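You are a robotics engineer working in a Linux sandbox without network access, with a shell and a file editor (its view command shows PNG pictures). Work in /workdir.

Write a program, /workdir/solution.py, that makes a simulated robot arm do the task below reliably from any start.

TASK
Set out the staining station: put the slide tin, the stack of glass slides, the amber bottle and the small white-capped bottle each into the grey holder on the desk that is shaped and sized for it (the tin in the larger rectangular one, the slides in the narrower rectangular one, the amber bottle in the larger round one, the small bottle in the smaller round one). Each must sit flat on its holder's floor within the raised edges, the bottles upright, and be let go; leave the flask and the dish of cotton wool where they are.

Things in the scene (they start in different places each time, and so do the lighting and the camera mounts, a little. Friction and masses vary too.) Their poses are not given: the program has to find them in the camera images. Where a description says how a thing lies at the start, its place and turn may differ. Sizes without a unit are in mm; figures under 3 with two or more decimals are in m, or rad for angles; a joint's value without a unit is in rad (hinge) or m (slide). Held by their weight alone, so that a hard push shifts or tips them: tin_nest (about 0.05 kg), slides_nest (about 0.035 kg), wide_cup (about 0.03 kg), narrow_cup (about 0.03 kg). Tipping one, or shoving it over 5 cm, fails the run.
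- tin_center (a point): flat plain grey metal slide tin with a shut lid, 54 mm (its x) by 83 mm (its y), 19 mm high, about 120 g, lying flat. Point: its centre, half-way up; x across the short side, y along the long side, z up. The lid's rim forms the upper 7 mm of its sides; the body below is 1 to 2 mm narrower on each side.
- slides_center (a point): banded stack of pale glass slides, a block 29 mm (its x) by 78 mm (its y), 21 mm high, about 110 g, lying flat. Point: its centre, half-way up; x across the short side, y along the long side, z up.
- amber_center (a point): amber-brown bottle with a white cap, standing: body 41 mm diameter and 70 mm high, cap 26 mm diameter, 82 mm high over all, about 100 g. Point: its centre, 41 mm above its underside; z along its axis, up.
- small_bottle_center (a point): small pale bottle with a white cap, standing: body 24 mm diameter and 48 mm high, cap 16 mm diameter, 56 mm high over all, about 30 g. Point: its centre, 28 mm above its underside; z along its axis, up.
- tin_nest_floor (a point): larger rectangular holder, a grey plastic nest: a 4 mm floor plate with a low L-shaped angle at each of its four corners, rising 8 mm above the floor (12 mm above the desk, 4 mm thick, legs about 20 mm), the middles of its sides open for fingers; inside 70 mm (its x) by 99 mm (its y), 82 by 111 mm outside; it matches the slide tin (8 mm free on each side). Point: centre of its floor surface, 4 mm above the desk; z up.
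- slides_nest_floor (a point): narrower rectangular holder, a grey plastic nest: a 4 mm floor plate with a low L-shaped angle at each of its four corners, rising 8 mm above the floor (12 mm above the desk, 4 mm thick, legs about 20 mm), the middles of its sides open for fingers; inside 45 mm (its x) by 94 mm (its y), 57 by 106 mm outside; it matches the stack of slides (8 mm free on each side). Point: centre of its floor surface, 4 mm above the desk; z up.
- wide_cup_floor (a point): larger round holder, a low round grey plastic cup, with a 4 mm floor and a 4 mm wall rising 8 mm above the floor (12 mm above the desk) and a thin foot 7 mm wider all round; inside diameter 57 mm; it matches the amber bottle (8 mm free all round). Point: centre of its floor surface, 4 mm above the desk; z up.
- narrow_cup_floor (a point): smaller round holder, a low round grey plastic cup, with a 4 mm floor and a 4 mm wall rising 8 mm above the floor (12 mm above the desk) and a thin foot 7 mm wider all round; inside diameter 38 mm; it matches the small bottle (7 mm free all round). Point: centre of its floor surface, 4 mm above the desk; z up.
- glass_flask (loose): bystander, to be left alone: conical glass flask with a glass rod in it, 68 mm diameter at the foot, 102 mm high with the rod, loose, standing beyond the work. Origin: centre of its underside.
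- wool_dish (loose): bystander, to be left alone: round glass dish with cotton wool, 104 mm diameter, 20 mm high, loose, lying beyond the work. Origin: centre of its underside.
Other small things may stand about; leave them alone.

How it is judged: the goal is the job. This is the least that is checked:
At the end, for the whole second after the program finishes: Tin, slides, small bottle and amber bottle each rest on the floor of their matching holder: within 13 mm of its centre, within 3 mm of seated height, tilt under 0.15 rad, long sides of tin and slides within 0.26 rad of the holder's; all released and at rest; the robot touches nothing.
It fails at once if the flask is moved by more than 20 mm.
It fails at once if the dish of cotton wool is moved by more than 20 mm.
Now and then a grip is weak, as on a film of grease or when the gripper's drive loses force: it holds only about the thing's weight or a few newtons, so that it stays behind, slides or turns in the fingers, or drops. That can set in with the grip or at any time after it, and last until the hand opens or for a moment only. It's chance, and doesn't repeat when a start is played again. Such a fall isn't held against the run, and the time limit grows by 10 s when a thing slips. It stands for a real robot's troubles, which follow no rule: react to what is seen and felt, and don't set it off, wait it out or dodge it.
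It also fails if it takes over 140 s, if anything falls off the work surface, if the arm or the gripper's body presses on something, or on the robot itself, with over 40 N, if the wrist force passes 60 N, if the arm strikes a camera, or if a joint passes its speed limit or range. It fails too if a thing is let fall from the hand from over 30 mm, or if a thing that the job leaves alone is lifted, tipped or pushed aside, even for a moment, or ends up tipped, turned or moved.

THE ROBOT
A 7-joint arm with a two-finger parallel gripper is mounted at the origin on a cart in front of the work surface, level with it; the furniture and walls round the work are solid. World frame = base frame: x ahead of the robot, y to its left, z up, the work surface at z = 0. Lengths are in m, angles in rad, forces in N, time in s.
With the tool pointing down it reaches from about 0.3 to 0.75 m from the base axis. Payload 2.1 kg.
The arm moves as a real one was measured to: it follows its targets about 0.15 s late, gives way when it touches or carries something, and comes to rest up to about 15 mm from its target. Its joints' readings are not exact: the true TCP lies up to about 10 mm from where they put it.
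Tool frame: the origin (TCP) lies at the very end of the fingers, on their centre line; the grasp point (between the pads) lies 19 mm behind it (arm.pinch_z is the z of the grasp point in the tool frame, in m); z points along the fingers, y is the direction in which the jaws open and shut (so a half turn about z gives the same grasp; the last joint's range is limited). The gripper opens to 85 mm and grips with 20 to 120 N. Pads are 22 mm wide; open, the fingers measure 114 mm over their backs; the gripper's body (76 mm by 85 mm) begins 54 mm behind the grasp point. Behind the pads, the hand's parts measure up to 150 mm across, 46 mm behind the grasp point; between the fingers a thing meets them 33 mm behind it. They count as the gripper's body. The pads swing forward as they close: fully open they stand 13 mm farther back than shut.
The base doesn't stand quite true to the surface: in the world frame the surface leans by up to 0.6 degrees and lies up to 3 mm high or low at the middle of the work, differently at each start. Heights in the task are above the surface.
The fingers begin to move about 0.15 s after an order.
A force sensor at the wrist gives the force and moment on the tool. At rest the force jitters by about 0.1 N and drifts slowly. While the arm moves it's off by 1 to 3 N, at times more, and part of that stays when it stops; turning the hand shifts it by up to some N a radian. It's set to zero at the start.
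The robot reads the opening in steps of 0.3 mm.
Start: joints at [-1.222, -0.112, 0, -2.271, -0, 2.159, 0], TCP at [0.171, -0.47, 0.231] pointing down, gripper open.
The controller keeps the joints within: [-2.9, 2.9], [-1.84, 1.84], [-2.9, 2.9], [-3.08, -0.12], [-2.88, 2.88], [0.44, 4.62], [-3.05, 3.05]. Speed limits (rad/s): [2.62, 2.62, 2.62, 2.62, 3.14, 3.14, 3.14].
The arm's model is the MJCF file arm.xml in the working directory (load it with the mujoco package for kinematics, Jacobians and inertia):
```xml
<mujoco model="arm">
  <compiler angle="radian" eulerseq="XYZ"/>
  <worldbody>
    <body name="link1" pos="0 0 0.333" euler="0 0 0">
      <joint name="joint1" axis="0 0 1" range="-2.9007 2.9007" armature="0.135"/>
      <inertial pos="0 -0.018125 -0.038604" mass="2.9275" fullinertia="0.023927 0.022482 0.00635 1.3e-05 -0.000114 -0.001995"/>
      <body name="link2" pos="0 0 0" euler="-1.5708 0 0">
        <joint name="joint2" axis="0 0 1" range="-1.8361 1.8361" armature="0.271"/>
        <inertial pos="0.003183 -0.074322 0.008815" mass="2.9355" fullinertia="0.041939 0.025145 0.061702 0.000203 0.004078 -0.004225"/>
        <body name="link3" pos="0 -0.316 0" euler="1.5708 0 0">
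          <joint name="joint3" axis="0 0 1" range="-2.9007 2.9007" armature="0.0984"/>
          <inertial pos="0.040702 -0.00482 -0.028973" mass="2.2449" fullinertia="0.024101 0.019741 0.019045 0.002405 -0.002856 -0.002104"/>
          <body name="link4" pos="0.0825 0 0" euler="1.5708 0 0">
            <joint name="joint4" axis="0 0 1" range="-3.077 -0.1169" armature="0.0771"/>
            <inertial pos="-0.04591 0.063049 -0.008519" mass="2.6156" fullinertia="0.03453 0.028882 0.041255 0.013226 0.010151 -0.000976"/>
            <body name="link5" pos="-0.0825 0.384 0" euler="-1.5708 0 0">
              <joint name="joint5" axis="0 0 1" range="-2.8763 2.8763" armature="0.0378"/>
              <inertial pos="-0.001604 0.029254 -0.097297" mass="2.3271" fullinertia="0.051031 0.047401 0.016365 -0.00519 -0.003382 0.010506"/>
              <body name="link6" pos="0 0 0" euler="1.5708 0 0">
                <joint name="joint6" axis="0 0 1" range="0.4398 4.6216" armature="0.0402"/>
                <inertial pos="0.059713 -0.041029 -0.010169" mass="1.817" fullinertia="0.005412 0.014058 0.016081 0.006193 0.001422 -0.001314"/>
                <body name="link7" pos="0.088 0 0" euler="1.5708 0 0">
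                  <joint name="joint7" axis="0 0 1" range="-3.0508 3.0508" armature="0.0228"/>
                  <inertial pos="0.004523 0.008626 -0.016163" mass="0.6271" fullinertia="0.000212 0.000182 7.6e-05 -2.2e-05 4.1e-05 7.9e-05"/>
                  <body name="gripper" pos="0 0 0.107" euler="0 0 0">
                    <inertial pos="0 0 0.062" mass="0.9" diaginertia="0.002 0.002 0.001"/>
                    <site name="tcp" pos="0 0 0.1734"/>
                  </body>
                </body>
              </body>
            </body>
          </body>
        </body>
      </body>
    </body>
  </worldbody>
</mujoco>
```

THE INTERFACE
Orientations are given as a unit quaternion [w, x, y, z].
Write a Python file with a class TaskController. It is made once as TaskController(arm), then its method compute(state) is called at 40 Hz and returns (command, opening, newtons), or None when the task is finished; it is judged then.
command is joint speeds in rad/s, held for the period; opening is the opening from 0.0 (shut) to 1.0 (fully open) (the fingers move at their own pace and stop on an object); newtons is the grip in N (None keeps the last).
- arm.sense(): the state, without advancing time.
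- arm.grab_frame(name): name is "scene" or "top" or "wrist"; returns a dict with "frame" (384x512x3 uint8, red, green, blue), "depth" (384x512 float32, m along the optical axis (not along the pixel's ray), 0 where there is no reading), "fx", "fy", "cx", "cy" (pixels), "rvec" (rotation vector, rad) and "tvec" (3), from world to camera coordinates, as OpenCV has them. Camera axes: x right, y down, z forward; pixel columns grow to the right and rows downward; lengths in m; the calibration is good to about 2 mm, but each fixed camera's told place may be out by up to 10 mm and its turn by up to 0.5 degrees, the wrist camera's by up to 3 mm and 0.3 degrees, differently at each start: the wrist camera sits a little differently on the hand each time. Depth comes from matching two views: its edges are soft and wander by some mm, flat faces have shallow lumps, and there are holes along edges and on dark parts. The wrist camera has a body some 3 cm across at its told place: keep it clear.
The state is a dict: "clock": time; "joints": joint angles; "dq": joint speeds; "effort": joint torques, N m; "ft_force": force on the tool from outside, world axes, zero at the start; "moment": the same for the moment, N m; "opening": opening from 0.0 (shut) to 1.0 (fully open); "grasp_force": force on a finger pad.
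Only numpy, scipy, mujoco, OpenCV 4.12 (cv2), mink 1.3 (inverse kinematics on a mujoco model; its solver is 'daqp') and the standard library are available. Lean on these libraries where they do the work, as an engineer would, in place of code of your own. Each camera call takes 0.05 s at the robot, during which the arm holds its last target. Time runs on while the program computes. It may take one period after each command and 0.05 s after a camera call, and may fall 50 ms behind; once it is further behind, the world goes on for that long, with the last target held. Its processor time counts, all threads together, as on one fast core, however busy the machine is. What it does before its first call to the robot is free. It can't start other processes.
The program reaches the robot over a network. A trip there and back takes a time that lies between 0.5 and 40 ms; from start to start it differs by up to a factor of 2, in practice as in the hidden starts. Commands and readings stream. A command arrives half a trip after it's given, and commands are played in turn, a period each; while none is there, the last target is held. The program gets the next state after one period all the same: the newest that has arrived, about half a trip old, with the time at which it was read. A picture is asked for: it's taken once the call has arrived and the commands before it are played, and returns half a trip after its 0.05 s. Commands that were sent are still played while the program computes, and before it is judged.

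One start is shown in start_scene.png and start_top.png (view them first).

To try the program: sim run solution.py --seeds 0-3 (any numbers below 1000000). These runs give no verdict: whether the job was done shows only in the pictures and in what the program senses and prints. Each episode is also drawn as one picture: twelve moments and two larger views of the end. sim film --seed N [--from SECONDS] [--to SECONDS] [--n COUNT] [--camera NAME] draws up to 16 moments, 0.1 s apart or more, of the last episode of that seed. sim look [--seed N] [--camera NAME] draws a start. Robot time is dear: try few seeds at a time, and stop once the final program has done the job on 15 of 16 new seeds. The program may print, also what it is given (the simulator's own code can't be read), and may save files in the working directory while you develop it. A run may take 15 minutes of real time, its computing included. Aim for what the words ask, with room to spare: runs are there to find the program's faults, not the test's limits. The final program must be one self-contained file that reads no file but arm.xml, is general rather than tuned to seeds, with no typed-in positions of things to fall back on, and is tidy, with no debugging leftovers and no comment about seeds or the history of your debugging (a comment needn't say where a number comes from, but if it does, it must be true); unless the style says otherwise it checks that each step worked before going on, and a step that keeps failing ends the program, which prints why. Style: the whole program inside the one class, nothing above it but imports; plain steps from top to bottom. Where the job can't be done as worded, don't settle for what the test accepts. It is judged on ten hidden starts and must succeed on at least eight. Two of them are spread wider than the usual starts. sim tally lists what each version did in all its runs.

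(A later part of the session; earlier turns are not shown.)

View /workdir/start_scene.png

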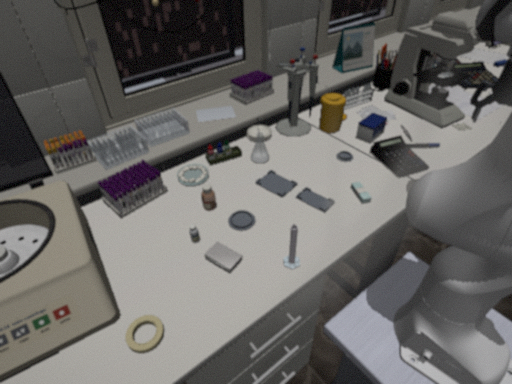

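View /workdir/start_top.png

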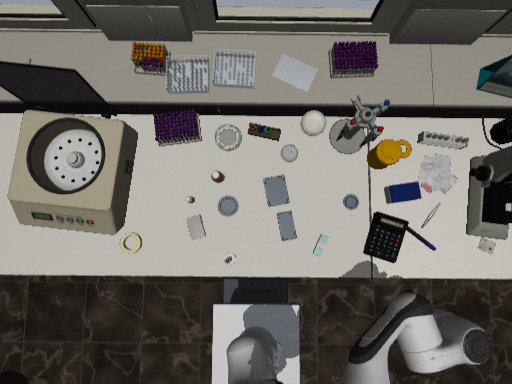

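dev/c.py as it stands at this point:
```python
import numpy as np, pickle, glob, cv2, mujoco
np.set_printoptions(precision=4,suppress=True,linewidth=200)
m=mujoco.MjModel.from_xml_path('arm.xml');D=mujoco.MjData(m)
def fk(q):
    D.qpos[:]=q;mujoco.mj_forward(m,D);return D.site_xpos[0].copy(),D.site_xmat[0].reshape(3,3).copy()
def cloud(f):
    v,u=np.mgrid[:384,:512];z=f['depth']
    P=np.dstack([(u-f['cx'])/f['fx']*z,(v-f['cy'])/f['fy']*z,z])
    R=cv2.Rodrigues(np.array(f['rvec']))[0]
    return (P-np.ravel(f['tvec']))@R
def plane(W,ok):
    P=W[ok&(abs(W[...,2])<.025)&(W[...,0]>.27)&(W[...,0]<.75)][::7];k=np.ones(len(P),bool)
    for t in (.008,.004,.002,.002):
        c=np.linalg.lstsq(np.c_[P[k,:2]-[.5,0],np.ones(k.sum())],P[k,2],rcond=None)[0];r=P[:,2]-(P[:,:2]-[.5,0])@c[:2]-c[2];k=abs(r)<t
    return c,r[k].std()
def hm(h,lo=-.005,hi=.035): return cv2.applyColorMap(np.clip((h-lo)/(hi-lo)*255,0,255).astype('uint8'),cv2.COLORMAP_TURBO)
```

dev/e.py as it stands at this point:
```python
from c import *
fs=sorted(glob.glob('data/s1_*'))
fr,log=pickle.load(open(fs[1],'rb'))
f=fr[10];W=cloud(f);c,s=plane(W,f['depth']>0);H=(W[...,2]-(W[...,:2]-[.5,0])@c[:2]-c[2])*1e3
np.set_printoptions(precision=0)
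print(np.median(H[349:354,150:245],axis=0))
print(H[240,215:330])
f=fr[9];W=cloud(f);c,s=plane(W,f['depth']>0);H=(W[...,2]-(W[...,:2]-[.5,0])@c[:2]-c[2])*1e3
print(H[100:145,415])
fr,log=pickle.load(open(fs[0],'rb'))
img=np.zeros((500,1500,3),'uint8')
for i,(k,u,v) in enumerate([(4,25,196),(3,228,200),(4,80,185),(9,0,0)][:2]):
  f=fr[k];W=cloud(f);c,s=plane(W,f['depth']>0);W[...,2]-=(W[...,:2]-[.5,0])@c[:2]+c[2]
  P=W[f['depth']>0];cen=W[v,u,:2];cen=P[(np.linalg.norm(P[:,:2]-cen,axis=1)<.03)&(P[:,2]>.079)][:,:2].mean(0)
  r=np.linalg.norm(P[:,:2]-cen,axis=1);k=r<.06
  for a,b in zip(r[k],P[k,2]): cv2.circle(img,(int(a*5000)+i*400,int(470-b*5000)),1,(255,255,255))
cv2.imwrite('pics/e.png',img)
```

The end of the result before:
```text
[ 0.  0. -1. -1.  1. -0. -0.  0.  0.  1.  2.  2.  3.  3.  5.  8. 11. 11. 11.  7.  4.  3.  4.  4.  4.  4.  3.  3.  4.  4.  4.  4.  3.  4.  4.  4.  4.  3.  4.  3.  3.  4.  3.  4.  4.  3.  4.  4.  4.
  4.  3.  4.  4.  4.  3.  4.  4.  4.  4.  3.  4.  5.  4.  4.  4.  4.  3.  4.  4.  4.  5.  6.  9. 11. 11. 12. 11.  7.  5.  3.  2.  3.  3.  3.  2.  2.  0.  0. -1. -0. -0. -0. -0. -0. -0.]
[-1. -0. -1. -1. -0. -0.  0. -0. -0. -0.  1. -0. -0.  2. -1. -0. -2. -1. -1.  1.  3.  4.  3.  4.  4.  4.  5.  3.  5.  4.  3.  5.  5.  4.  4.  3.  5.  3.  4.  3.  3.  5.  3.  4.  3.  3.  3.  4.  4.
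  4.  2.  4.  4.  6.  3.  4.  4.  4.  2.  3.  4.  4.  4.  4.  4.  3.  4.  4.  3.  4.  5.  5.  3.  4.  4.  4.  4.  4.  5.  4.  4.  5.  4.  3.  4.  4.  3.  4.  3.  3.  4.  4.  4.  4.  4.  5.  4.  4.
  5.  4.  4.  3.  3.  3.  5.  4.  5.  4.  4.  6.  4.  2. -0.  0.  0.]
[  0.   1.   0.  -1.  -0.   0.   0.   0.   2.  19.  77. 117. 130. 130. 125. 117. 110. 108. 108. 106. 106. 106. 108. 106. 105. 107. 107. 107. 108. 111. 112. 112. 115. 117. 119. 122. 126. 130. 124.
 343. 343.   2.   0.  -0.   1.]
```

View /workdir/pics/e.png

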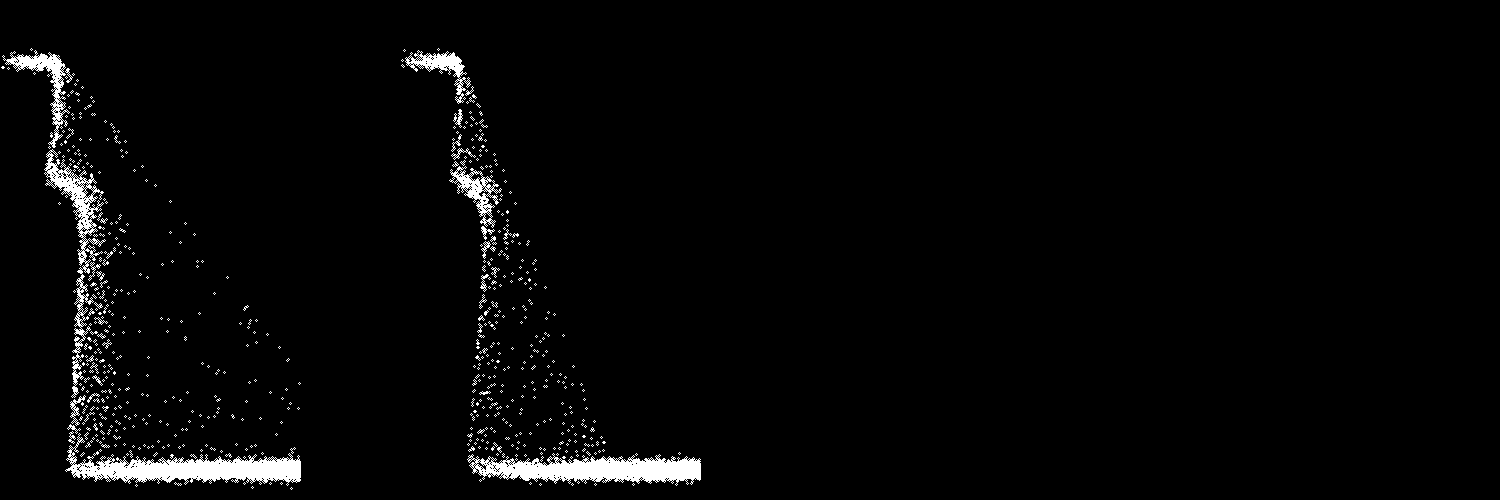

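```bash
cd /workdir; cat > solution.py <<'E'
import itertools
from collections import deque
from types import SimpleNamespace

import cv2
import mink
import mujoco
import numpy as np
from scipy.ndimage import maximum_filter, median_filter
from scipy.optimize import least_squares
from scipy.spatial.transform import Rotation


class TaskController:
    """Sets the tin, the slides and the two bottles into their holders.

    Everything is measured in the wrist camera's depth, in a frame levelled on the desk.
    A place of the hand is (x, y, z, yaw, pitch), pitch being about the jaws' axis.
    A thing's or holder's frame is at the centre of its underside, x along its long side.
    The steps are generators that yield one command per period.
    """

    DT = 0.025
    SPEED_LIMITS = np.array([2.62, 2.62, 2.62, 2.62, 3.14, 3.14, 3.14])
    JAW_SPAN = 0.085
    GRIP_FORCE = 40.0
    FLOOR = 0.004                      # a holder's floor above the desk
    RIM = 0.012                        # its raised edges above the desk
    MAP = (0.24, -0.54, 0.84, 0.54)    # mapped part of the desk: x, y least; x, y most
    VIEWS = [(0.45, y, 0.33, 0.0, 0.0) for y in (-0.28, -0.095, 0.095, 0.28)]
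    TRIES = 5

    class Retry(Exception):
        """A step did not work; the thing has to be looked for and taken again."""

    class Stop(Exception):
        """The job cannot go on."""

    def __init__(self, arm):
        cv2.setNumThreads(1)
        self.arm = arm
        self.rng = np.random.default_rng(0)

        # A part is (bottom, top, half length, half width) or (bottom, top, radius).
        # `tips` is how far above the underside the finger tips go.
        self.things = [
            self.new_thing("tin", tips=0.003, holder=self.new_nest("tin nest", 0.099, 0.070),
                           parts=[(0, 0.019, 0.040, 0.0255), (0.012, 0.019, 0.0415, 0.027)]),
            self.new_thing("slides", tips=0.005, holder=self.new_nest("slides nest", 0.094, 0.045),
                           parts=[(0, 0.021, 0.039, 0.0145)]),
            self.new_thing("small bottle", tips=0.018, holder=self.new_cup("narrow cup", 0.038),
                           parts=[(0, 0.041, 0.012), (0, 0.056, 0.008)]),
            self.new_thing("amber bottle", tips=0.037, holder=self.new_cup("wide cup", 0.057),
                           parts=[(0, 0.057, 0.0205), (0, 0.082, 0.013)]),
        ]

        model = mujoco.MjModel.from_xml_path("arm.xml")
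        self.reading = mink.Configuration(model)
        self.target = mink.Configuration(model)
        self.hand_task = mink.FrameTask("tcp", "site", position_cost=1.0, orientation_cost=0.3)
        self.posture_task = mink.PostureTask(model, cost=[0, 0, 0.01, 0, 0, 0, 0], gain=0.05)
        self.posture_task.set_target(np.zeros(7))
        speeds = {f"joint{i + 1}": 0.75 * v for i, v in enumerate(self.SPEED_LIMITS)}
        self.limits = [mink.ConfigurationLimit(model, min_distance_from_limits=0.05),
                       mink.VelocityLimit(model, speeds)]

        self.state = None
        self.lean = np.eye(3)           # turn from the joint readings' frame to the desk's
        self.desk_z = 0.0               # the desk's height under the hand, by the readings
        self.aim = None                 # the place the hand is meant to be at
        self.trim = np.zeros(5)         # added to the aim to make up for friction and sag
        self.trail = deque(maxlen=8)    # the aims over the time by which the arm lags
        self.forces = deque(maxlen=3)
        self.opening = 1.0
        self.mount = None               # the hand in the wrist camera's frame
        self.scenery = None             # points on top of all but the four things
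        self.job = self.do_job()

    def compute(self, state):
        self.state = state
        self.forces.append(np.array(state["ft_force"]))
        try:
            return next(self.job, None)
        except self.Stop as reason:
            print(f"Stopped: {reason}")
            return None

    # ---------------------------------------------------------------- the job

    def do_job(self):
        yield from self.survey()
        while todo := [thing for thing in self.things if not thing.done]:
            thing = self.choose(todo)
            thing.tries += 1
            if thing.tries > self.TRIES:
                raise self.Stop(f"the {thing.name} is not in its holder after {self.TRIES} tries")
            try:
                yield from self.inspect(thing)
                if not self.is_seated(thing):
                    yield from self.pick(thing)
                    yield from self.place(thing)
                    yield from self.inspect(thing)
                if not self.is_seated(thing):
                    raise self.Retry("it does not sit flat in its holder")
                thing.done = True
                print(f"{self.state['clock']:.1f} s: the {thing.name} is in its holder")
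            except self.Retry as reason:
                print(f"{self.state['clock']:.1f} s: trying the {thing.name} again: {reason}")
                yield from self.find_again(thing)
        yield from self.rise_to(0.18)
        print("The staining station is set out.")

    def survey(self):
        """Look over the desk; find the things, the holders and what stands in the way."""
        self.target.update(self.state["joints"])
        self.aim = self.hand_place()
        self.mount = self.camera_from_world(self.arm.grab_frame("wrist")) @ self.read_hand()
        overhead = self.points_of(self.arm.grab_frame("top"))
        clouds = []
        for view in self.VIEWS:
            yield from self.move(view)
            yield from self.wait(0.25)
            clouds.append(self.look()[0])

        heights = self.fuse(clouds)
        for item in self.things + [thing.holder for thing in self.things]:
            item.pose, misfit = self.match(heights, self.MAP[:2], 0.003, item.stances[:1])
            if misfit > 0.3:
                raise self.Stop(f"the {item.name} is not to be seen on the desk")

        # The overhead camera adds the tall things whose tops the wrist camera misses.
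        tall = overhead[(overhead[:, 2] > 0.14) & (overhead[:, 2] < 0.5) & (overhead[:, 0] > 0.4)]
        points = np.vstack(clouds + [tall])
        points = points[points[:, 2] > 0.006]
        for thing in self.things:
            points = points[self.distance(thing, self.into(thing.pose, points)) > 0.012]
        self.scenery = self.top_points(points)

    def choose(self, todo):
        """Take the things in turn, unless a later one has to make room first."""
        rooms = [min(self.plan_grasp(thing)[2], self.plan_release(thing)[1], 0.008)
                 for thing in todo]
        return todo[int(np.argmax(rooms))]

    def inspect(self, thing):
        """Hover over the thing and measure how it lies."""
        hover = self.plan_grasp(thing)[0]
        hover[:2] = self.centre(thing)[:2]
        hover[2] = max(self.into_world(thing.pose, thing.surface)[:, 2].max() + 0.03, 0.07)
        hover[4] = 0.0
        yield from self.travel(hover)
        yield from self.wait(0.3)
        cloud, _ = self.look()
        pose, misfit = self.match_near(cloud, hover[:2], 0.03, [thing.stance])
        if misfit > 0.35:
            raise self.Retry("it is not where it was expected")
        cloud = cloud[cloud[:, 2] > self.RIM + 0.002]
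        thing.pose, share = self.fit(thing, cloud, pose, reach=0.01)
        if share < 0.6:
            raise self.Retry("what lies there does not have its shape")

    def is_seated(self, thing):
        seat = np.linalg.inv(thing.holder.pose) @ thing.pose
        return (np.linalg.norm(seat[:2, 3]) < 0.010 and abs(seat[2, 3] - self.FLOOR) < 0.0025
                and seat[2, 2] > np.cos(0.09) and (thing.round or abs(seat[1, 0]) < 0.18))

    def pick(self, thing):
        """Grip the thing, lift it a little and see that it has come along."""
        grasp, gap, room = self.plan_grasp(thing)
        if room < 0.0:
            raise self.Retry("there is no room for the hand round it")
        self.opening = gap / self.JAW_SPAN
        yield from self.travel(self.backed_off(grasp, self.aim[2] - grasp[2]))
        yield from self.settle(0.002)
        touched = yield from self.move(grasp, speed=0.06, force=10.0)
        if touched and self.hand_place()[2] > grasp[2] + 0.004:
            yield from self.move(self.backed_off(grasp, 0.07))
            raise self.Retry("the fingers met something on the way down")
        if not touched:
            yield from self.settle(0.0015)

        yield from self.set_jaws(0.0)
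        if abs(self.jaw_gap() - thing.width) > 0.005:
            yield from self.let_go(thing)
            raise self.Retry("the fingers did not close on it")
        gripped = np.linalg.inv(self.pose_of(self.hand_place())) @ thing.pose
        gripped[1, 3] -= self.into_world(gripped, thing.middle)[1]
        thing.in_hand = gripped

        grasp = self.aim.copy()
        yield from self.move(grasp + [0, 0, 0.02, 0, 0], speed=0.05)
        yield from self.wait(0.2)
        self.look_in_hand(thing)
        shift = self.into_world(thing.in_hand, thing.surface) - self.into_world(gripped, thing.surface)
        if shift[:, 2].max() > 0.007:
            yield from self.move(grasp, speed=0.03, force=5.0)
            yield from self.let_go(thing)
            raise self.Retry("it slid in the fingers")

    def place(self, thing):
        """Carry the thing over its holder, line the two up, set it down and let go."""
        for _ in range(3):
            seat, room = self.plan_release(thing)
            if room < 0.0:
                raise self.Stop(f"there is no room for the hand at the {thing.holder.name}")
            yield from self.travel(seat + [0, 0, 0.03, 0, 0], thing)
            yield from self.wait(0.3)
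            self.measure_holder(thing.holder, self.look_in_hand(thing))

            seat, _ = self.plan_release(thing)
            yield from self.move(seat + [0, 0, 0.015, 0, 0], speed=0.05, force=8.0)
            yield from self.settle(0.001)
            yield from self.move(seat - [0, 0, 0.002, 0, 0], speed=0.014, force=4.5)
            yield from self.wait(0.1)
            self.look_in_hand(thing)
            if thing.pose[2, 3] < self.FLOOR + 0.0025 and thing.pose[2, 2] > np.cos(0.12):
                thing.stance = thing.stances[0]
                yield from self.let_go(thing)
                return
            yield from self.move(self.aim + [0, 0, 0.025, 0, 0])
        yield from self.move(seat, speed=0.02, force=4.5)
        yield from self.let_go(thing)
        raise self.Retry("it would not go down onto the holder's floor")

    def let_go(self, thing):
        """Open just clear of the thing and draw the hand back."""
        gap = min(max(self.jaw_gap(), thing.width) + 0.018, self.JAW_SPAN)
        yield from self.set_jaws(gap / self.JAW_SPAN)
        thing.in_hand = None
        yield from self.move(self.backed_off(self.aim, thing.height - thing.tips + 0.02), speed=0.1)
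        self.opening = 1.0

    def find_again(self, thing):
        """Look for a thing that may have fallen: below the hand first, then all over."""
        thing.in_hand = None
        self.opening = 1.0
        x, y = self.aim[:2]
        for view in [(x, y, 0.22, np.arctan2(y, x), 0.0)] + self.VIEWS:
            yield from self.travel(view)
            yield from self.wait(0.3)
            heights = self.height_map(self.look()[0], self.MAP, 0.003)
            found = [self.match(heights, self.MAP[:2], 0.003, [stance]) for stance in thing.stances]
            best = int(np.argmin([misfit for _, misfit in found]))
            if found[best][1] < 0.2:
                thing.pose, thing.stance = found[best][0], thing.stances[best]
                return
        raise self.Stop(f"the {thing.name} cannot be found again")

    # ---------------------------------------------------------------- planning

    def plan_grasp(self, thing):
        """The roomiest way to take the thing: the hand's place, the jaws' gap, the room."""
        centre = self.centre(thing)
        upright = thing.pose[2, 2] > 0.7
        if thing.round and not upright:
            # Taken aslant from the cap's side, it stands up when the hand pitches over.
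            axis = thing.pose[:3, 2]
            options = [[*centre[:2], max(centre[2], 0.012), np.arctan2(-axis[1], -axis[0]), -np.pi / 4]]
        else:
            tips = self.into_world(thing.pose, [0, 0, thing.tips])
            options = [[*centre[:2], tips[2], yaw, 0.0] for yaw in self.yaws(thing, thing.pose)]
        obstacles = self.obstacles(thing)
        plans = []
        for option, free in itertools.product(options, (0.028, 0.016)):
            place = self.unwound(option)
            gap = min(thing.width + free, self.JAW_SPAN)
            room = self.room([place], gap, obstacles)
            plans.append((self.merit(place, room) + 0.2 * free, place, gap, room))
        return max(plans, key=lambda plan: plan[0])[1:]

    def plan_release(self, thing):
        """The roomiest place of the hand that seats the thing in its holder, and the room."""
        held = thing.in_hand
        if held is None:
            held = np.linalg.inv(self.pose_of([0, 0, thing.tips, 0, 0]))
        pitch = -np.arctan2(held[0, 2], -held[2, 2])
        long_side = self.pose_of([0, 0, 0, 0, pitch])[:3, :3] @ held[:3, 0]
        twist = 0.0 if thing.round else np.arctan2(long_side[1], long_side[0])
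        floor = thing.holder.pose[:3, 3] + [0, 0, self.FLOOR]
        obstacles = self.obstacles(thing)
        own = (obstacles[:, 2] < self.RIM + 0.004) & (
            np.linalg.norm(obstacles[:, :2] - floor[:2], axis=1) < thing.holder.radius + 0.008)
        plans = []
        for yaw in self.yaws(thing, thing.holder.pose):
            turn = self.pose_of([0, 0, 0, yaw - twist, pitch])[:3, :3]
            place = self.unwound([*(floor - turn @ held[:3, 3]), yaw - twist, pitch])
            room = self.room([place], thing.width + 0.018, obstacles[~own])
            plans.append((self.merit(place, room), place, room))
        return max(plans, key=lambda plan: plan[0])[1:]

    def yaws(self, thing, pose):
        if thing.round:
            return np.arange(24) * np.pi / 12
        return np.arctan2(pose[1, 0], pose[0, 0]) + np.array([0, np.pi])

    def merit(self, place, room):
        """Room counts most; then a wrist near the middle of its range and a short turn."""
        wrist = abs(place[3] - np.arctan2(place[1], place[0]))
        return min(room, 0.02) - 0.002 * wrist - 0.002 * abs(place[3] - self.aim[3]) - (wrist > 2.8)

    def obstacles(self, but=None):
        return np.vstack([self.scenery] + [self.into_world(thing.pose, thing.surface)
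                                           for thing in self.things if thing is not but])

    def room(self, places, gap, obstacles, held=None):
        """Least distance from the obstacles to the hand, and to all that lies behind it."""
        # Each block: centre x, centre y, half x, half y, z of its front, in the tool frame.
        blocks = [(0, 0, 0.012, gap / 2 + 0.015, 0.0),
                  (0, 0, 0.020, max(gap / 2 + 0.033, 0.064), -0.042),
                  (0, 0, 0.040, 0.045, -0.070),
                  (-0.065, -0.010, 0.030, 0.025, -0.120),
                  (0, 0, 0.055, 0.055, -0.165)]
        if held is not None:
            body = self.into_world(held.in_hand, held.surface)
            low, high = body.min(0), body.max(0)
            blocks.append((*(low + high)[:2] / 2, *(high - low)[:2] / 2, high[2]))
        blocks = np.array(blocks)
        least = 0.1
        for place in places:
            near = np.linalg.norm(obstacles[:, :2] - place[:2], axis=1) < 0.14 + 0.3 * abs(place[4])
            points = self.into(self.pose_of(place), obstacles[near])[:, None]
            beyond = np.dstack([np.abs(points[..., :2] - blocks[:, :2]) - blocks[:, 2:4],
                                points[..., 2] - blocks[:, 4]])
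            least = self.signed(beyond).min(initial=least)
        return least

    # ---------------------------------------------------------------- moving

    def travel(self, goal, held=None):
        """Go up as far as is needed to clear what stands between, across, and down."""
        goal = np.array(goal, float)
        change = np.abs(goal - self.aim)
        if change[:2].max() > 0.02 or change[3:].max() > 0.2:
            obstacles = self.obstacles(held)
            count = int(max(change[:2].max() / 0.02, change[3:].max() / 0.2)) + 2
            path = np.linspace(self.aim, goal, count)
            path[:, 2] = max(self.aim[2], goal[2])
            gap = held.width if held else self.JAW_SPAN
            while path[0, 2] < 0.33 and self.room(path, gap, obstacles, held) < 0.022:
                path[:, 2] += 0.015
            yield from self.move(path[0], held=held)
            yield from self.move(path[-1], held=held)
        yield from self.move(goal, held=held)

    def rise_to(self, height):
        yield from self.move([*self.aim[:2], max(self.aim[2], height), *self.aim[3:]])
        yield from self.wait(0.3)

    def move(self, goal, speed=0.24, force=None, held=None):
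        """Go straight to the goal; tell whether a push of `force` ended the move early."""
        start, change = self.aim.copy(), np.array(goal) - self.aim
        length = np.linalg.norm(change[:3])
        swing = np.arctan2(goal[1], goal[0]) - np.arctan2(start[1], start[0])
        turn = max(abs(change[3] - swing), 1.3 * abs(swing), 1.6 * abs(change[4]))
        time = max(length / speed, 2.2 * np.sqrt(length), turn / 1.0, 0.7 * np.sqrt(turn))
        count = int(np.ceil(time / self.DT))
        at_rest = np.mean(self.forces, axis=0)
        for step in range(1, count + 1 + (self.trail.maxlen if force else 0)):
            share = min(step / max(count, 1), 1.0)
            self.aim = start + change * (1 - np.cos(np.pi * share)) / 2
            yield from self.tick(servo=[1, 1, force is None, 1, 1])
            if held:
                self.check_hold()
            if force and (np.mean(self.forces, axis=0) - at_rest)[2] > force:
                self.aim[2] = self.hand_place()[2]
                self.trail.clear()
                return True
        return False

    def settle(self, tolerance):
        """Hold the aim until the hand is on it, or as near as it gets in a second and a half."""
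        for step in range(60):
            yield from self.tick(servo=1)
            error = self.error_to(self.aim)
            if step >= 6 and np.abs(error[:3]).max() < tolerance and np.abs(error[3:]).max() < 0.015:
                return

    def wait(self, time):
        for _ in range(round(time / self.DT)):
            yield from self.tick(servo=0)

    def set_jaws(self, opening):
        """Order the fingers to an opening and wait until they stand still."""
        self.opening = opening
        gaps = deque(maxlen=8)
        for step in range(100):
            yield from self.tick(servo=0)
            gaps.append(self.jaw_gap())
            if step >= 16 and np.ptp(gaps) < 0.0005:
                break
        if opening > 0 and self.jaw_gap() < opening * self.JAW_SPAN - 0.005:
            raise self.Stop("the fingers do not open")

    def tick(self, servo):
        """One period: trim away the error left on the `servo` axes and head for the aim."""
        self.trail.append(self.aim.copy())
        recent = np.abs(self.trail[-1] - self.trail[0])
        slow = np.r_[[recent[:2].max() < 0.006] * 2, recent[:3].max() < 0.006, recent[3:] < 0.02]
        if recent[:2].max() < 0.02:
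            self.trim += 3.0 * self.DT * np.multiply(servo, slow) * self.error_to(self.trail[0])
        bound = np.array([0.02, 0.02, 0.025, 0.1, 0.1])
        self.trim = np.clip(self.trim, -bound, bound)
        pose = self.pose_of(self.aim + self.trim)
        self.hand_task.set_target(mink.SE3.from_matrix(pose))
        speeds = mink.solve_ik(self.target, [self.hand_task, self.posture_task], self.DT,
                               "daqp", damping=1e-5, limits=self.limits)
        self.target.integrate_inplace(speeds, self.DT)
        yield speeds, self.opening, self.GRIP_FORCE

    def check_hold(self):
        if self.jaw_gap() < 0.008:
            raise self.Retry("it fell from the hand")

    def jaw_gap(self):
        return self.state["opening"] * self.JAW_SPAN

    def read_hand(self):
        self.reading.update(self.state["joints"])
        return self.reading.get_transform_frame_to_world("tcp", "site").as_matrix()

    def hand_place(self):
        pose = self.read_hand()
        turn = self.lean @ pose[:3, :3]
        yaw = np.arctan2(turn[0, 1], -turn[1, 1])
        pitch = np.arctan2(-turn[2, 0], -turn[2, 2])
        return np.array([*pose[:2, 3], pose[2, 3] - self.desk_z, yaw, pitch])

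    def error_to(self, place):
        error = place - self.hand_place()
        error[3] = self.wrapped(error[3])
        return error

    # ---------------------------------------------------------------- seeing

    def look(self):
        """A wrist picture: its points, levelled on the desk and without the hand's own, and
        the hand's pose. The levelling also corrects the joint readings hereabouts."""
        frame = self.arm.grab_frame("wrist")
        hand = np.linalg.inv(self.camera_from_world(frame)) @ self.mount
        points = self.points_of(frame)
        local = np.abs(self.into(hand, points)[:, :2]), self.into(hand, points)[:, 2]
        (across, along), depth = local[0].T, local[1]
        own = (depth < -0.046) & (across < 0.03) & (along < 0.08)
        own |= (depth < 0.004) & (across < 0.017) & (along < 0.08) & (along > self.jaw_gap() / 2 - 0.004)
        points = points[~own] - hand[:3, 3] * [1, 1, 0]

        slope_x, slope_y, self.desk_z = self.desk_plane(points)
        self.lean = Rotation.from_rotvec([-slope_y, slope_x, 0]).as_matrix()
        points = (points - [0, 0, hand[2, 3]]) @ self.lean.T
        hand[:3, :3] = self.lean @ hand[:3, :3]
        hand[2, 3] -= self.desk_z
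        return points + hand[:3, 3], hand

    def look_in_hand(self, thing):
        """Measure how the thing sits between the fingers; give back the picture's points."""
        self.check_hold()
        cloud, hand = self.look()
        above = cloud[cloud[:, 2] > self.RIM + 0.002]
        pose, share = self.fit(thing, above, hand @ thing.in_hand, reach=0.03)
        if share > 0.5:
            thing.in_hand = np.linalg.inv(hand) @ pose
        thing.pose = hand @ thing.in_hand
        return cloud

    def measure_holder(self, holder, cloud):
        """Place the holder anew from as much of it as shows past the thing in the hand."""
        yaw = np.arctan2(holder.pose[1, 0], holder.pose[0, 0])
        low = cloud[cloud[:, 2] < self.RIM + 0.003]
        for reach, turn in ((0.012, 0.06), (0.04, 0.4)):
            yaws = yaw + np.arange(-turn, turn + 0.01, 0.02)
            pose, misfit = self.match_near(low, holder.pose[:2, 3], reach, holder.stances, yaws, 0.12)
            if misfit < 0.15:
                holder.pose = pose
                return

    def points_of(self, frame):
        """The picture's points in the world, less those smeared across edges."""
        depth = frame["depth"]
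        kernel = np.ones((3, 3), np.uint8)
        step = cv2.dilate(depth, kernel) - cv2.erode(np.where(depth > 0, depth, np.float32(9)), kernel)
        rows, columns = np.nonzero((depth > 0) & (step < 0.003 + 0.025 * depth))
        z = depth[rows, columns]
        points = np.c_[(columns - frame["cx"]) / frame["fx"] * z, (rows - frame["cy"]) / frame["fy"] * z, z]
        return self.into(self.camera_from_world(frame), points)

    def desk_plane(self, points):
        """Slopes and height of the plane that has most points on it and few beneath it."""
        near = points[np.abs(points[:, 2]) < 0.03]
        if len(near) < 3000:
            raise self.Stop("the wrist camera does not see the desk")
        near = near[self.rng.choice(len(near), 3000, replace=False)]
        terms, z = np.c_[near[:, :2], np.ones(len(near))], near[:, 2]
        triples = self.rng.integers(len(near), size=(100, 3))
        planes = (np.linalg.pinv(terms[triples]) @ z[triples][..., None])[..., 0]
        gaps = z - planes @ terms.T
        plane = planes[np.argmax((np.abs(gaps) < 0.0012).sum(1) - 2 * (gaps < -0.0025).sum(1))]
        for _ in range(3):
            on = np.abs(z - terms @ plane) < 0.0015
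            plane = np.linalg.lstsq(terms[on], z[on], rcond=None)[0]
        return plane

    def cells(self, points, area, cell):
        """The grid's shape, each inlying point's flat index in it, and those points' heights."""
        shape = np.ceil((np.array(area[2:]) - area[:2]) / cell).astype(int) + 1
        index = np.round((points[:, :2] - area[:2]) / cell).astype(int)
        inside = ((index >= 0) & (index < shape)).all(1) & (points[:, 2] > -0.01)
        return shape, np.ravel_multi_index(index[inside].T, shape), points[inside, 2]

    def height_map(self, points, area, cell):
        """Mean height in each cell, rows along x; NaN where nothing was seen."""
        shape, index, z = self.cells(points, area, cell)
        count = np.bincount(index, minlength=shape.prod())
        total = np.bincount(index, z, minlength=shape.prod())
        return np.where(count > 0, total / np.maximum(count, 1), np.nan).reshape(shape)

    def fuse(self, clouds):
        maps = np.ma.masked_invalid([self.height_map(cloud, self.MAP, 0.003) for cloud in clouds])
        return maps.mean(axis=0).filled(np.nan)

    def top_points(self, points):
        """The highest point in each 4 mm cell, lone specks left out."""
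        shape, index, z = self.cells(points, self.MAP, 0.004)
        top = np.zeros(shape.prod())
        np.maximum.at(top, index, z)
        top[np.bincount(index, minlength=shape.prod()) < 2] = 0
        top = top.reshape(shape)
        return np.c_[np.argwhere(top > 0) * 0.004 + self.MAP[:2], top[top > 0]]

    def match_near(self, cloud, xy, reach, stances, yaws=None, least_seen=0.4):
        cell = 0.001 if yaws is not None and reach < 0.02 else 0.002
        half = reach + len(stances[0].heights) // 2 * 0.001
        area = (*(xy - half), *(xy + half))
        return self.match(self.height_map(cloud, area, cell), area[:2], cell, stances, yaws, least_seen)

    def match(self, heights, corner, cell, stances, yaws=None, least_seen=0.4):
        """Slide and turn a stance's height pattern over the map: the best pose, and its
        squared error as a share of the pattern's own."""
        stance = stances[0]
        seen = np.isfinite(heights).astype(np.float32)
        heights = np.nan_to_num(heights * 1000).astype(np.float32)
        source = cv2.GaussianBlur(stance.heights * 1000, (0, 0), 400 * cell + 0.4)
        middle = len(source) // 2
        half = int(middle * 0.001 / cell)
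        best = np.eye(4), np.inf
        for yaw in stance.yaws if yaws is None or len(stance.yaws) == 1 else yaws:
            warp = cv2.getRotationMatrix2D((middle, middle), np.degrees(yaw), 0.001 / cell)
            warp[:, 2] += half - middle
            pattern, window = (cv2.warpAffine(image, warp, (2 * half + 1,) * 2)
                               for image in (source, stance.window))
            own, cross, other = (cv2.matchTemplate(a, b, cv2.TM_CCORR) for a, b in
                                 ((seen, pattern ** 2), (heights, pattern), (heights ** 2, window)))
            misfit = (own - 2 * cross + other) / np.maximum(own, 1.0)
            misfit[own < least_seen * (pattern ** 2).sum()] = np.inf
            at = np.unravel_index(np.argmin(misfit), misfit.shape)
            if misfit[at] < best[1]:
                xy = corner + (np.array(at) + half) * cell
                best = self.rigid([0, 0, yaw], [*xy, 0]) @ stance.pose, misfit[at]
        return best

    def fit(self, thing, cloud, guess, reach):
        """Lay the thing's shape on the points near it: its pose, and the share that lie on it."""
        pose, share = guess, 0.0
        centre = self.into_world(guess, thing.middle)
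        cloud = cloud[np.linalg.norm(cloud - centre, axis=1) < 0.06 + reach]
        for band in (reach, 0.004):
            points = self.into(pose, cloud)
            points = points[self.distance(thing, points) < band]
            if len(points) < 150:
                return guess, 0.0
            points = points[self.rng.integers(len(points), size=700)] - thing.middle

            def errors(step):
                moved = self.into(self.rigid(step[3:] * 0.03, step[:3] * 0.001), points)
                return np.r_[self.distance(thing, moved + thing.middle) * 1000, 0.15 * step]

            result = least_squares(errors, np.zeros(6), loss="soft_l1", f_scale=0.7,
                                   max_nfev=15, ftol=1e-3)
            step = self.rigid(result.x[3:] * 0.03, result.x[:3] * 0.001 + thing.middle)
            pose = pose @ step @ self.rigid([0, 0, 0], -thing.middle)
            share = np.mean(np.abs(result.fun[:-6]) < 2.0)
        return pose, share

    # ---------------------------------------------------------------- shapes

    def new_thing(self, name, parts, tips, holder):
        height = max(part[1] for part in parts)
        thing = SimpleNamespace(
            name=name, parts=parts, tips=tips, holder=holder, height=height,
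            width=2 * max(part[-1] for part in parts), round=len(parts[0]) == 3,
            middle=np.array([0, 0, height / 2]), pose=None, in_hand=None, tries=0, done=False)
        steps = np.arange(-0.06, 0.0605, 0.001)
        grid = np.stack(np.meshgrid(steps, steps, steps + 0.06, indexing="ij"), axis=-1)
        coarse = grid[::4, ::4, ::4].reshape(-1, 3)
        thing.surface = coarse[np.abs(self.distance(thing, coarse)) < 0.002]
        ways = [(np.eye(4), [0.0] if thing.round else np.arange(24) * np.pi / 24)]
        if thing.round:
            lying = self.rigid([0, np.pi / 2, 0], [-height / 2, 0, thing.width / 2])
            ways.append((lying, np.arange(36) * np.pi / 18))
        thing.stances = []
        for pose, yaws in ways:
            inside = self.distance(thing, self.into(pose, grid)) <= 1e-6
            thing.stances.append(self.new_stance((grid[..., 2] * inside).max(2), pose, yaws))
        thing.stance = thing.stances[0]
        return thing

    def new_nest(self, name, length, width):
        x, y = np.abs(np.mgrid[-80:81, -80:81]) * 0.001 - np.array([length, width])[:, None, None] / 2
        outside = np.maximum(x, y)
        heights = np.where(outside < 0.006, self.FLOOR, 0.0)
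        heights[(outside > 0) & (outside < 0.0041) & (np.minimum(x, y) > -0.016)] = self.RIM
        stance = self.new_stance(heights, np.eye(4), np.arange(36) * np.pi / 36)
        return SimpleNamespace(name=name, stances=[stance], pose=None,
                               radius=np.hypot(length, width) / 2 + 0.008)

    def new_cup(self, name, diameter):
        outside = np.hypot(*np.mgrid[-50:51, -50:51]) * 0.001 - diameter / 2
        heights = np.select([outside < 0, outside < 0.004, outside < 0.011], [self.FLOOR, self.RIM, 0.003])
        return SimpleNamespace(name=name, stances=[self.new_stance(heights, np.eye(4), [0.0])],
                               pose=None, radius=diameter / 2 + 0.011)

    @staticmethod
    def new_stance(heights, pose, yaws):
        """One way of lying on the desk, as heights on a 1 mm grid with a margin of bare desk."""
        radius = np.linalg.norm(np.argwhere(heights > 0) - len(heights) // 2, axis=1).max()
        size = 2 * int(radius) + 21
        heights = cv2.getRectSubPix(heights.astype(np.float32), (size, size), (len(heights) // 2,) * 2)
        window = cv2.dilate((heights > 0).astype(np.float32),
                            cv2.getStructuringElement(cv2.MORPH_ELLIPSE, (17, 17)))
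        return SimpleNamespace(heights=heights, window=window, pose=pose, yaws=yaws)

    def distance(self, thing, points):
        """Signed distance to the thing's surface from points in its own frame."""
        flat = np.abs(points[..., :2])
        if thing.round:
            flat = np.linalg.norm(flat, axis=-1, keepdims=True)
        return np.min([self.signed(np.concatenate(
            [flat - size, np.abs(points[..., 2:] - (bottom + top) / 2) - (top - bottom) / 2], axis=-1))
            for bottom, top, *size in thing.parts], axis=0)

    @staticmethod
    def signed(beyond):
        """Signed distance to a block, given how far a point is beyond each of its faces."""
        return np.linalg.norm(np.maximum(beyond, 0), axis=-1) + np.minimum(beyond.max(-1), 0)

    # ---------------------------------------------------------------- geometry

    def centre(self, thing):
        return self.into_world(thing.pose, thing.middle)

    def pose_of(self, place):
        pose = np.eye(4)
        pose[:3, :3] = Rotation.from_euler("ZYX", [place[3], place[4], np.pi]).as_matrix()
        pose[:3, 3] = place[:3]
        return pose

    def backed_off(self, place, rise):
        """The place drawn back along the fingers until it is `rise` higher."""
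        along = self.pose_of(place)[:3, 2]
        return place + np.r_[along * rise / along[2], 0, 0]

    def unwound(self, place):
        """The same place, its yaw within half a turn of the arm's heading."""
        heading = np.arctan2(place[1], place[0])
        return np.array([*place[:3], heading + self.wrapped(place[3] - heading), place[4]])

    def camera_from_world(self, frame):
        return self.rigid(np.ravel(frame["rvec"]), np.ravel(frame["tvec"]))

    @staticmethod
    def wrapped(angle):
        return (angle + np.pi) % (2 * np.pi) - np.pi

    @staticmethod
    def rigid(rotation_vector, shift):
        pose = np.eye(4)
        pose[:3, :3] = cv2.Rodrigues(np.array(rotation_vector, float))[0]
        pose[:3, 3] = shift
        return pose

    @staticmethod
    def into(pose, points):
        return (points - pose[:3, 3]) @ pose[:3, :3]

    @staticmethod
    def into_world(pose, points):
        return np.asarray(points) @ pose[:3, :3].T + pose[:3, 3]
E
cat > dev/off.py <<'E'
import sys,time;sys.path.insert(0,'.')
from c import *
from solution import TaskController as T
class A:
    def grab_frame(s,n): return s.f
a=A();t0=time.time();t=T(a);print('init',time.time()-t0);ims=[]
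for fn in sorted(glob.glob('data/s1_*')):
    fr,log=pickle.load(open(fn,'rb'));cl=[]
    t.state=fr[2]['st'];t.mount=t.camera_from_world(fr[2])@t.read_hand();t0=time.time()
    for f in fr[2:5]:
        a.f=f;t.state=f['st'];cl.append(t.look()[0])
    print('look',(time.time()-t0)/3);t0=time.time()
    H=t.fuse(cl);im=hm(np.nan_to_num(H));im[np.isnan(H)]=0;im=cv2.resize(im,None,fx=2,fy=2)
    for it in t.things+[x.holder for x in t.things]:
        p,mf=t.match(H,t.MAP[:2],.003,it.stances[:1]);it.pose=p
        H2=H.copy();i,j=((p[:2,3]-t.MAP[:2])/.003).astype(int);H2[max(i-20,0):i+20,j-20:j+20]=0
        out=[]
        for f in fr[5:11]:
            a.f=f;t.state=f['st'];c=t.look()[0];p2,m2=t.match_near(c,p[:2,3],.03,it.stances)
            if m2<.3: out.append(f"{((p2-p)[:2,3]*1e3).round(0)} {m2:.2f}")
        print(it.name,p[:2,3],round(np.arctan2(p[1,0],p[0,0]),2),'misfit %.3f second %.3f'%(mf,t.match(H2,t.MAP[:2],.003,it.stances[:1])[1]),out)
        cv2.line(im,(2*j,2*i),(int(2*j+30*p[1,0]),int(2*i+30*p[0,0])),(255,255,255));cv2.putText(im,it.name,(2*j,2*i),0,.4,(255,255,255))
    ims.append(im)
cv2.imwrite('pics/e.png',np.vstack([np.hstack(ims[:2]),np.hstack(ims[2:])]))
E
python dev/off.py
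```

View /workdir/pics/e.png

```text
init 1.600961446762085
look 0.017720699310302734
tin [0.645 0.207] 0.92 misfit 0.023 second 0.141 ['[-1.  5.] 0.02', '[3. 5.] 0.02']
slides [0.423 0.105] 1.05 misfit 0.048 second 0.257 ['[-5.  3.] 0.04', '[1. 3.] 0.03', '[ 1. -1.] 0.03', '[-3.  1.] 0.02']
small bottle [ 0.501 -0.243] 0.0 misfit 0.059 second 0.394 ['[4. 4.] 0.02', '[4. 0.] 0.01']
amber bottle [ 0.453 -0.018] 0.0 misfit 0.059 second 0.360 ['[0. 4.] 0.01', '[6. 2.] 0.02', '[ 4. -2.] 0.02', '[0. 2.] 0.02']
tin nest [ 0.63  -0.186] 0.0 misfit 0.058 second 0.411 ['[-2.  6.] 0.06', '[2. 6.] 0.06']
slides nest [ 0.561 -0.051] 2.88 misfit 0.085 second 0.271 ['[1. 3.] 0.08', '[5. 3.] 0.07', '[1. 1.] 0.06']
narrow cup [0.672 0.075] 0.0 misfit 0.082 second 0.367 ['[-3.  5.] 0.08', '[3. 3.] 0.08']
wide cup [0.396 0.3  ] 0.0 misfit 0.086 second 0.336 ['[-1.  3.] 0.04', '[-1. -1.] 0.04']
look 0.016056537628173828
tin [ 0.561 -0.312] 1.57 misfit 0.019 second 0.141 ['[3. 5.] 0.01', '[3. 1.] 0.01']
slides [0.627 0.252] 0.39 misfit 0.026 second 0.265 ['[-5.  3.] 0.01', '[-3. -1.] 0.21']
small bottle [ 0.591 -0.177] 0.0 misfit 0.050 second 0.391 ['[-4.  8.] 0.03', '[0. 6.] 0.01']
amber bottle [ 0.633 -0.021] 0.0 misfit 0.019 second 0.320 ['[0. 4.] 0.02', '[4. 2.] 0.03']
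tin nest [0.45  0.225] 2.88 misfit 0.071 second 0.449 ['[-4.  6.] 0.05', '[2. 6.] 0.05', '[2. 2.] 0.05', '[-2.  4.] 0.06']
slides nest [ 0.543 -0.072] 2.79 misfit 0.099 second 0.217 ['[1. 5.] 0.08', '[5. 5.] 0.10', '[1. 3.] 0.11']
narrow cup [ 0.507 -0.222] 0.0 misfit 0.049 second 0.360 ['[-1.  7.] 0.06', '[3. 5.] 0.03', '[3. 1.] 0.06', '[-1.  3.] 0.06']
wide cup [0.567 0.147] 0.0 misfit 0.086 second 0.344 ['[-3.  5.] 0.04', '[3. 5.] 0.05', '[-3.  3.] 0.06']
look 0.017168283462524414
tin [0.606 0.219] 2.62 misfit 0.021 second 0.155 ['[-5.  7.] 0.02', '[-1.  5.] 0.02']
slides [ 0.588 -0.273] 1.44 misfit 0.048 second 0.248 ['[1. 3.] 0.01', '[-3. -1.] 0.10']
small bottle [0.63  0.108] 0.0 misfit 0.080 second 0.343 ['[-4.  6.] 0.07']
amber bottle [ 0.561 -0.012] 0.0 misfit 0.051 second 0.381 ['[-2.  6.] 0.01', '[2. 4.] 0.01', '[-6.  4.] 0.17']
tin nest [ 0.369 -0.27 ] 2.79 misfit 0.084 second 0.393 ['[4. 4.] 0.04', '[2. 0.] 0.05']
slides nest [0.456 0.111] 0.09 misfit 0.071 second 0.228 ['[-3.  7.] 0.06', '[1. 5.] 0.03', '[1. 1.] 0.05', '[-3.  3.] 0.04']
narrow cup [0.459 0.201] 0.0 misfit 0.062 second 0.320 ['[-3.  5.] 0.05', '[3. 5.] 0.07', '[3. 1.] 0.05', '[-1.  3.] 0.06']
wide cup [ 0.492 -0.156] 0.0 misfit 0.060 second 0.326 ['[-1.  3.] 0.04', '[3. 3.] 0.05', '[ 3. -1.] 0.05', '[-1.  1.] 0.08']
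look 0.015842278798421223
tin [ 0.576 -0.054] 0.52 misfit 0.018 second 0.144 ['[-1.  5.] 0.01', '[1. 5.] 0.01', '[-1.  1.] 0.02']
slides [0.513 0.231] 2.88 misfit 0.032 second 0.251 ['[-5.  3.] 0.01', '[-1.  1.] 0.02', '[-1. -1.] 0.02', '[-5.  1.] 0.01']
small bottle [ 0.438 -0.075] 0.0 misfit 0.081 second 0.354 ['[0. 6.] 0.02', '[4. 2.] 0.03', '[4. 0.] 0.04', '[0. 2.] 0.02']
amber bottle [ 0.594 -0.336] 0.0 misfit 0.043 second 0.269 ['[-4.  4.] 0.20']
tin nest [0.561 0.138] 0.26 misfit 0.060 second 0.407 ['[-4.  4.] 0.05', '[0. 2.] 0.07', '[-4.  2.] 0.06']
slides nest [ 0.684 -0.189] 3.05 misfit 0.055 second 0.212 ['[1. 5.] 0.04']
narrow cup [0.378 0.234] 0.0 misfit 0.082 second 0.348 ['[-5.  5.] 0.03', '[1. 1.] 0.06', '[-5.  3.] 0.04']
wide cup [ 0.507 -0.213] 0.0 misfit 0.043 second 0.338 ['[-3.  5.] 0.05', '[1. 3.] 0.03', '[ 1. -1.] 0.04', '[-3.  1.] 0.08']
```

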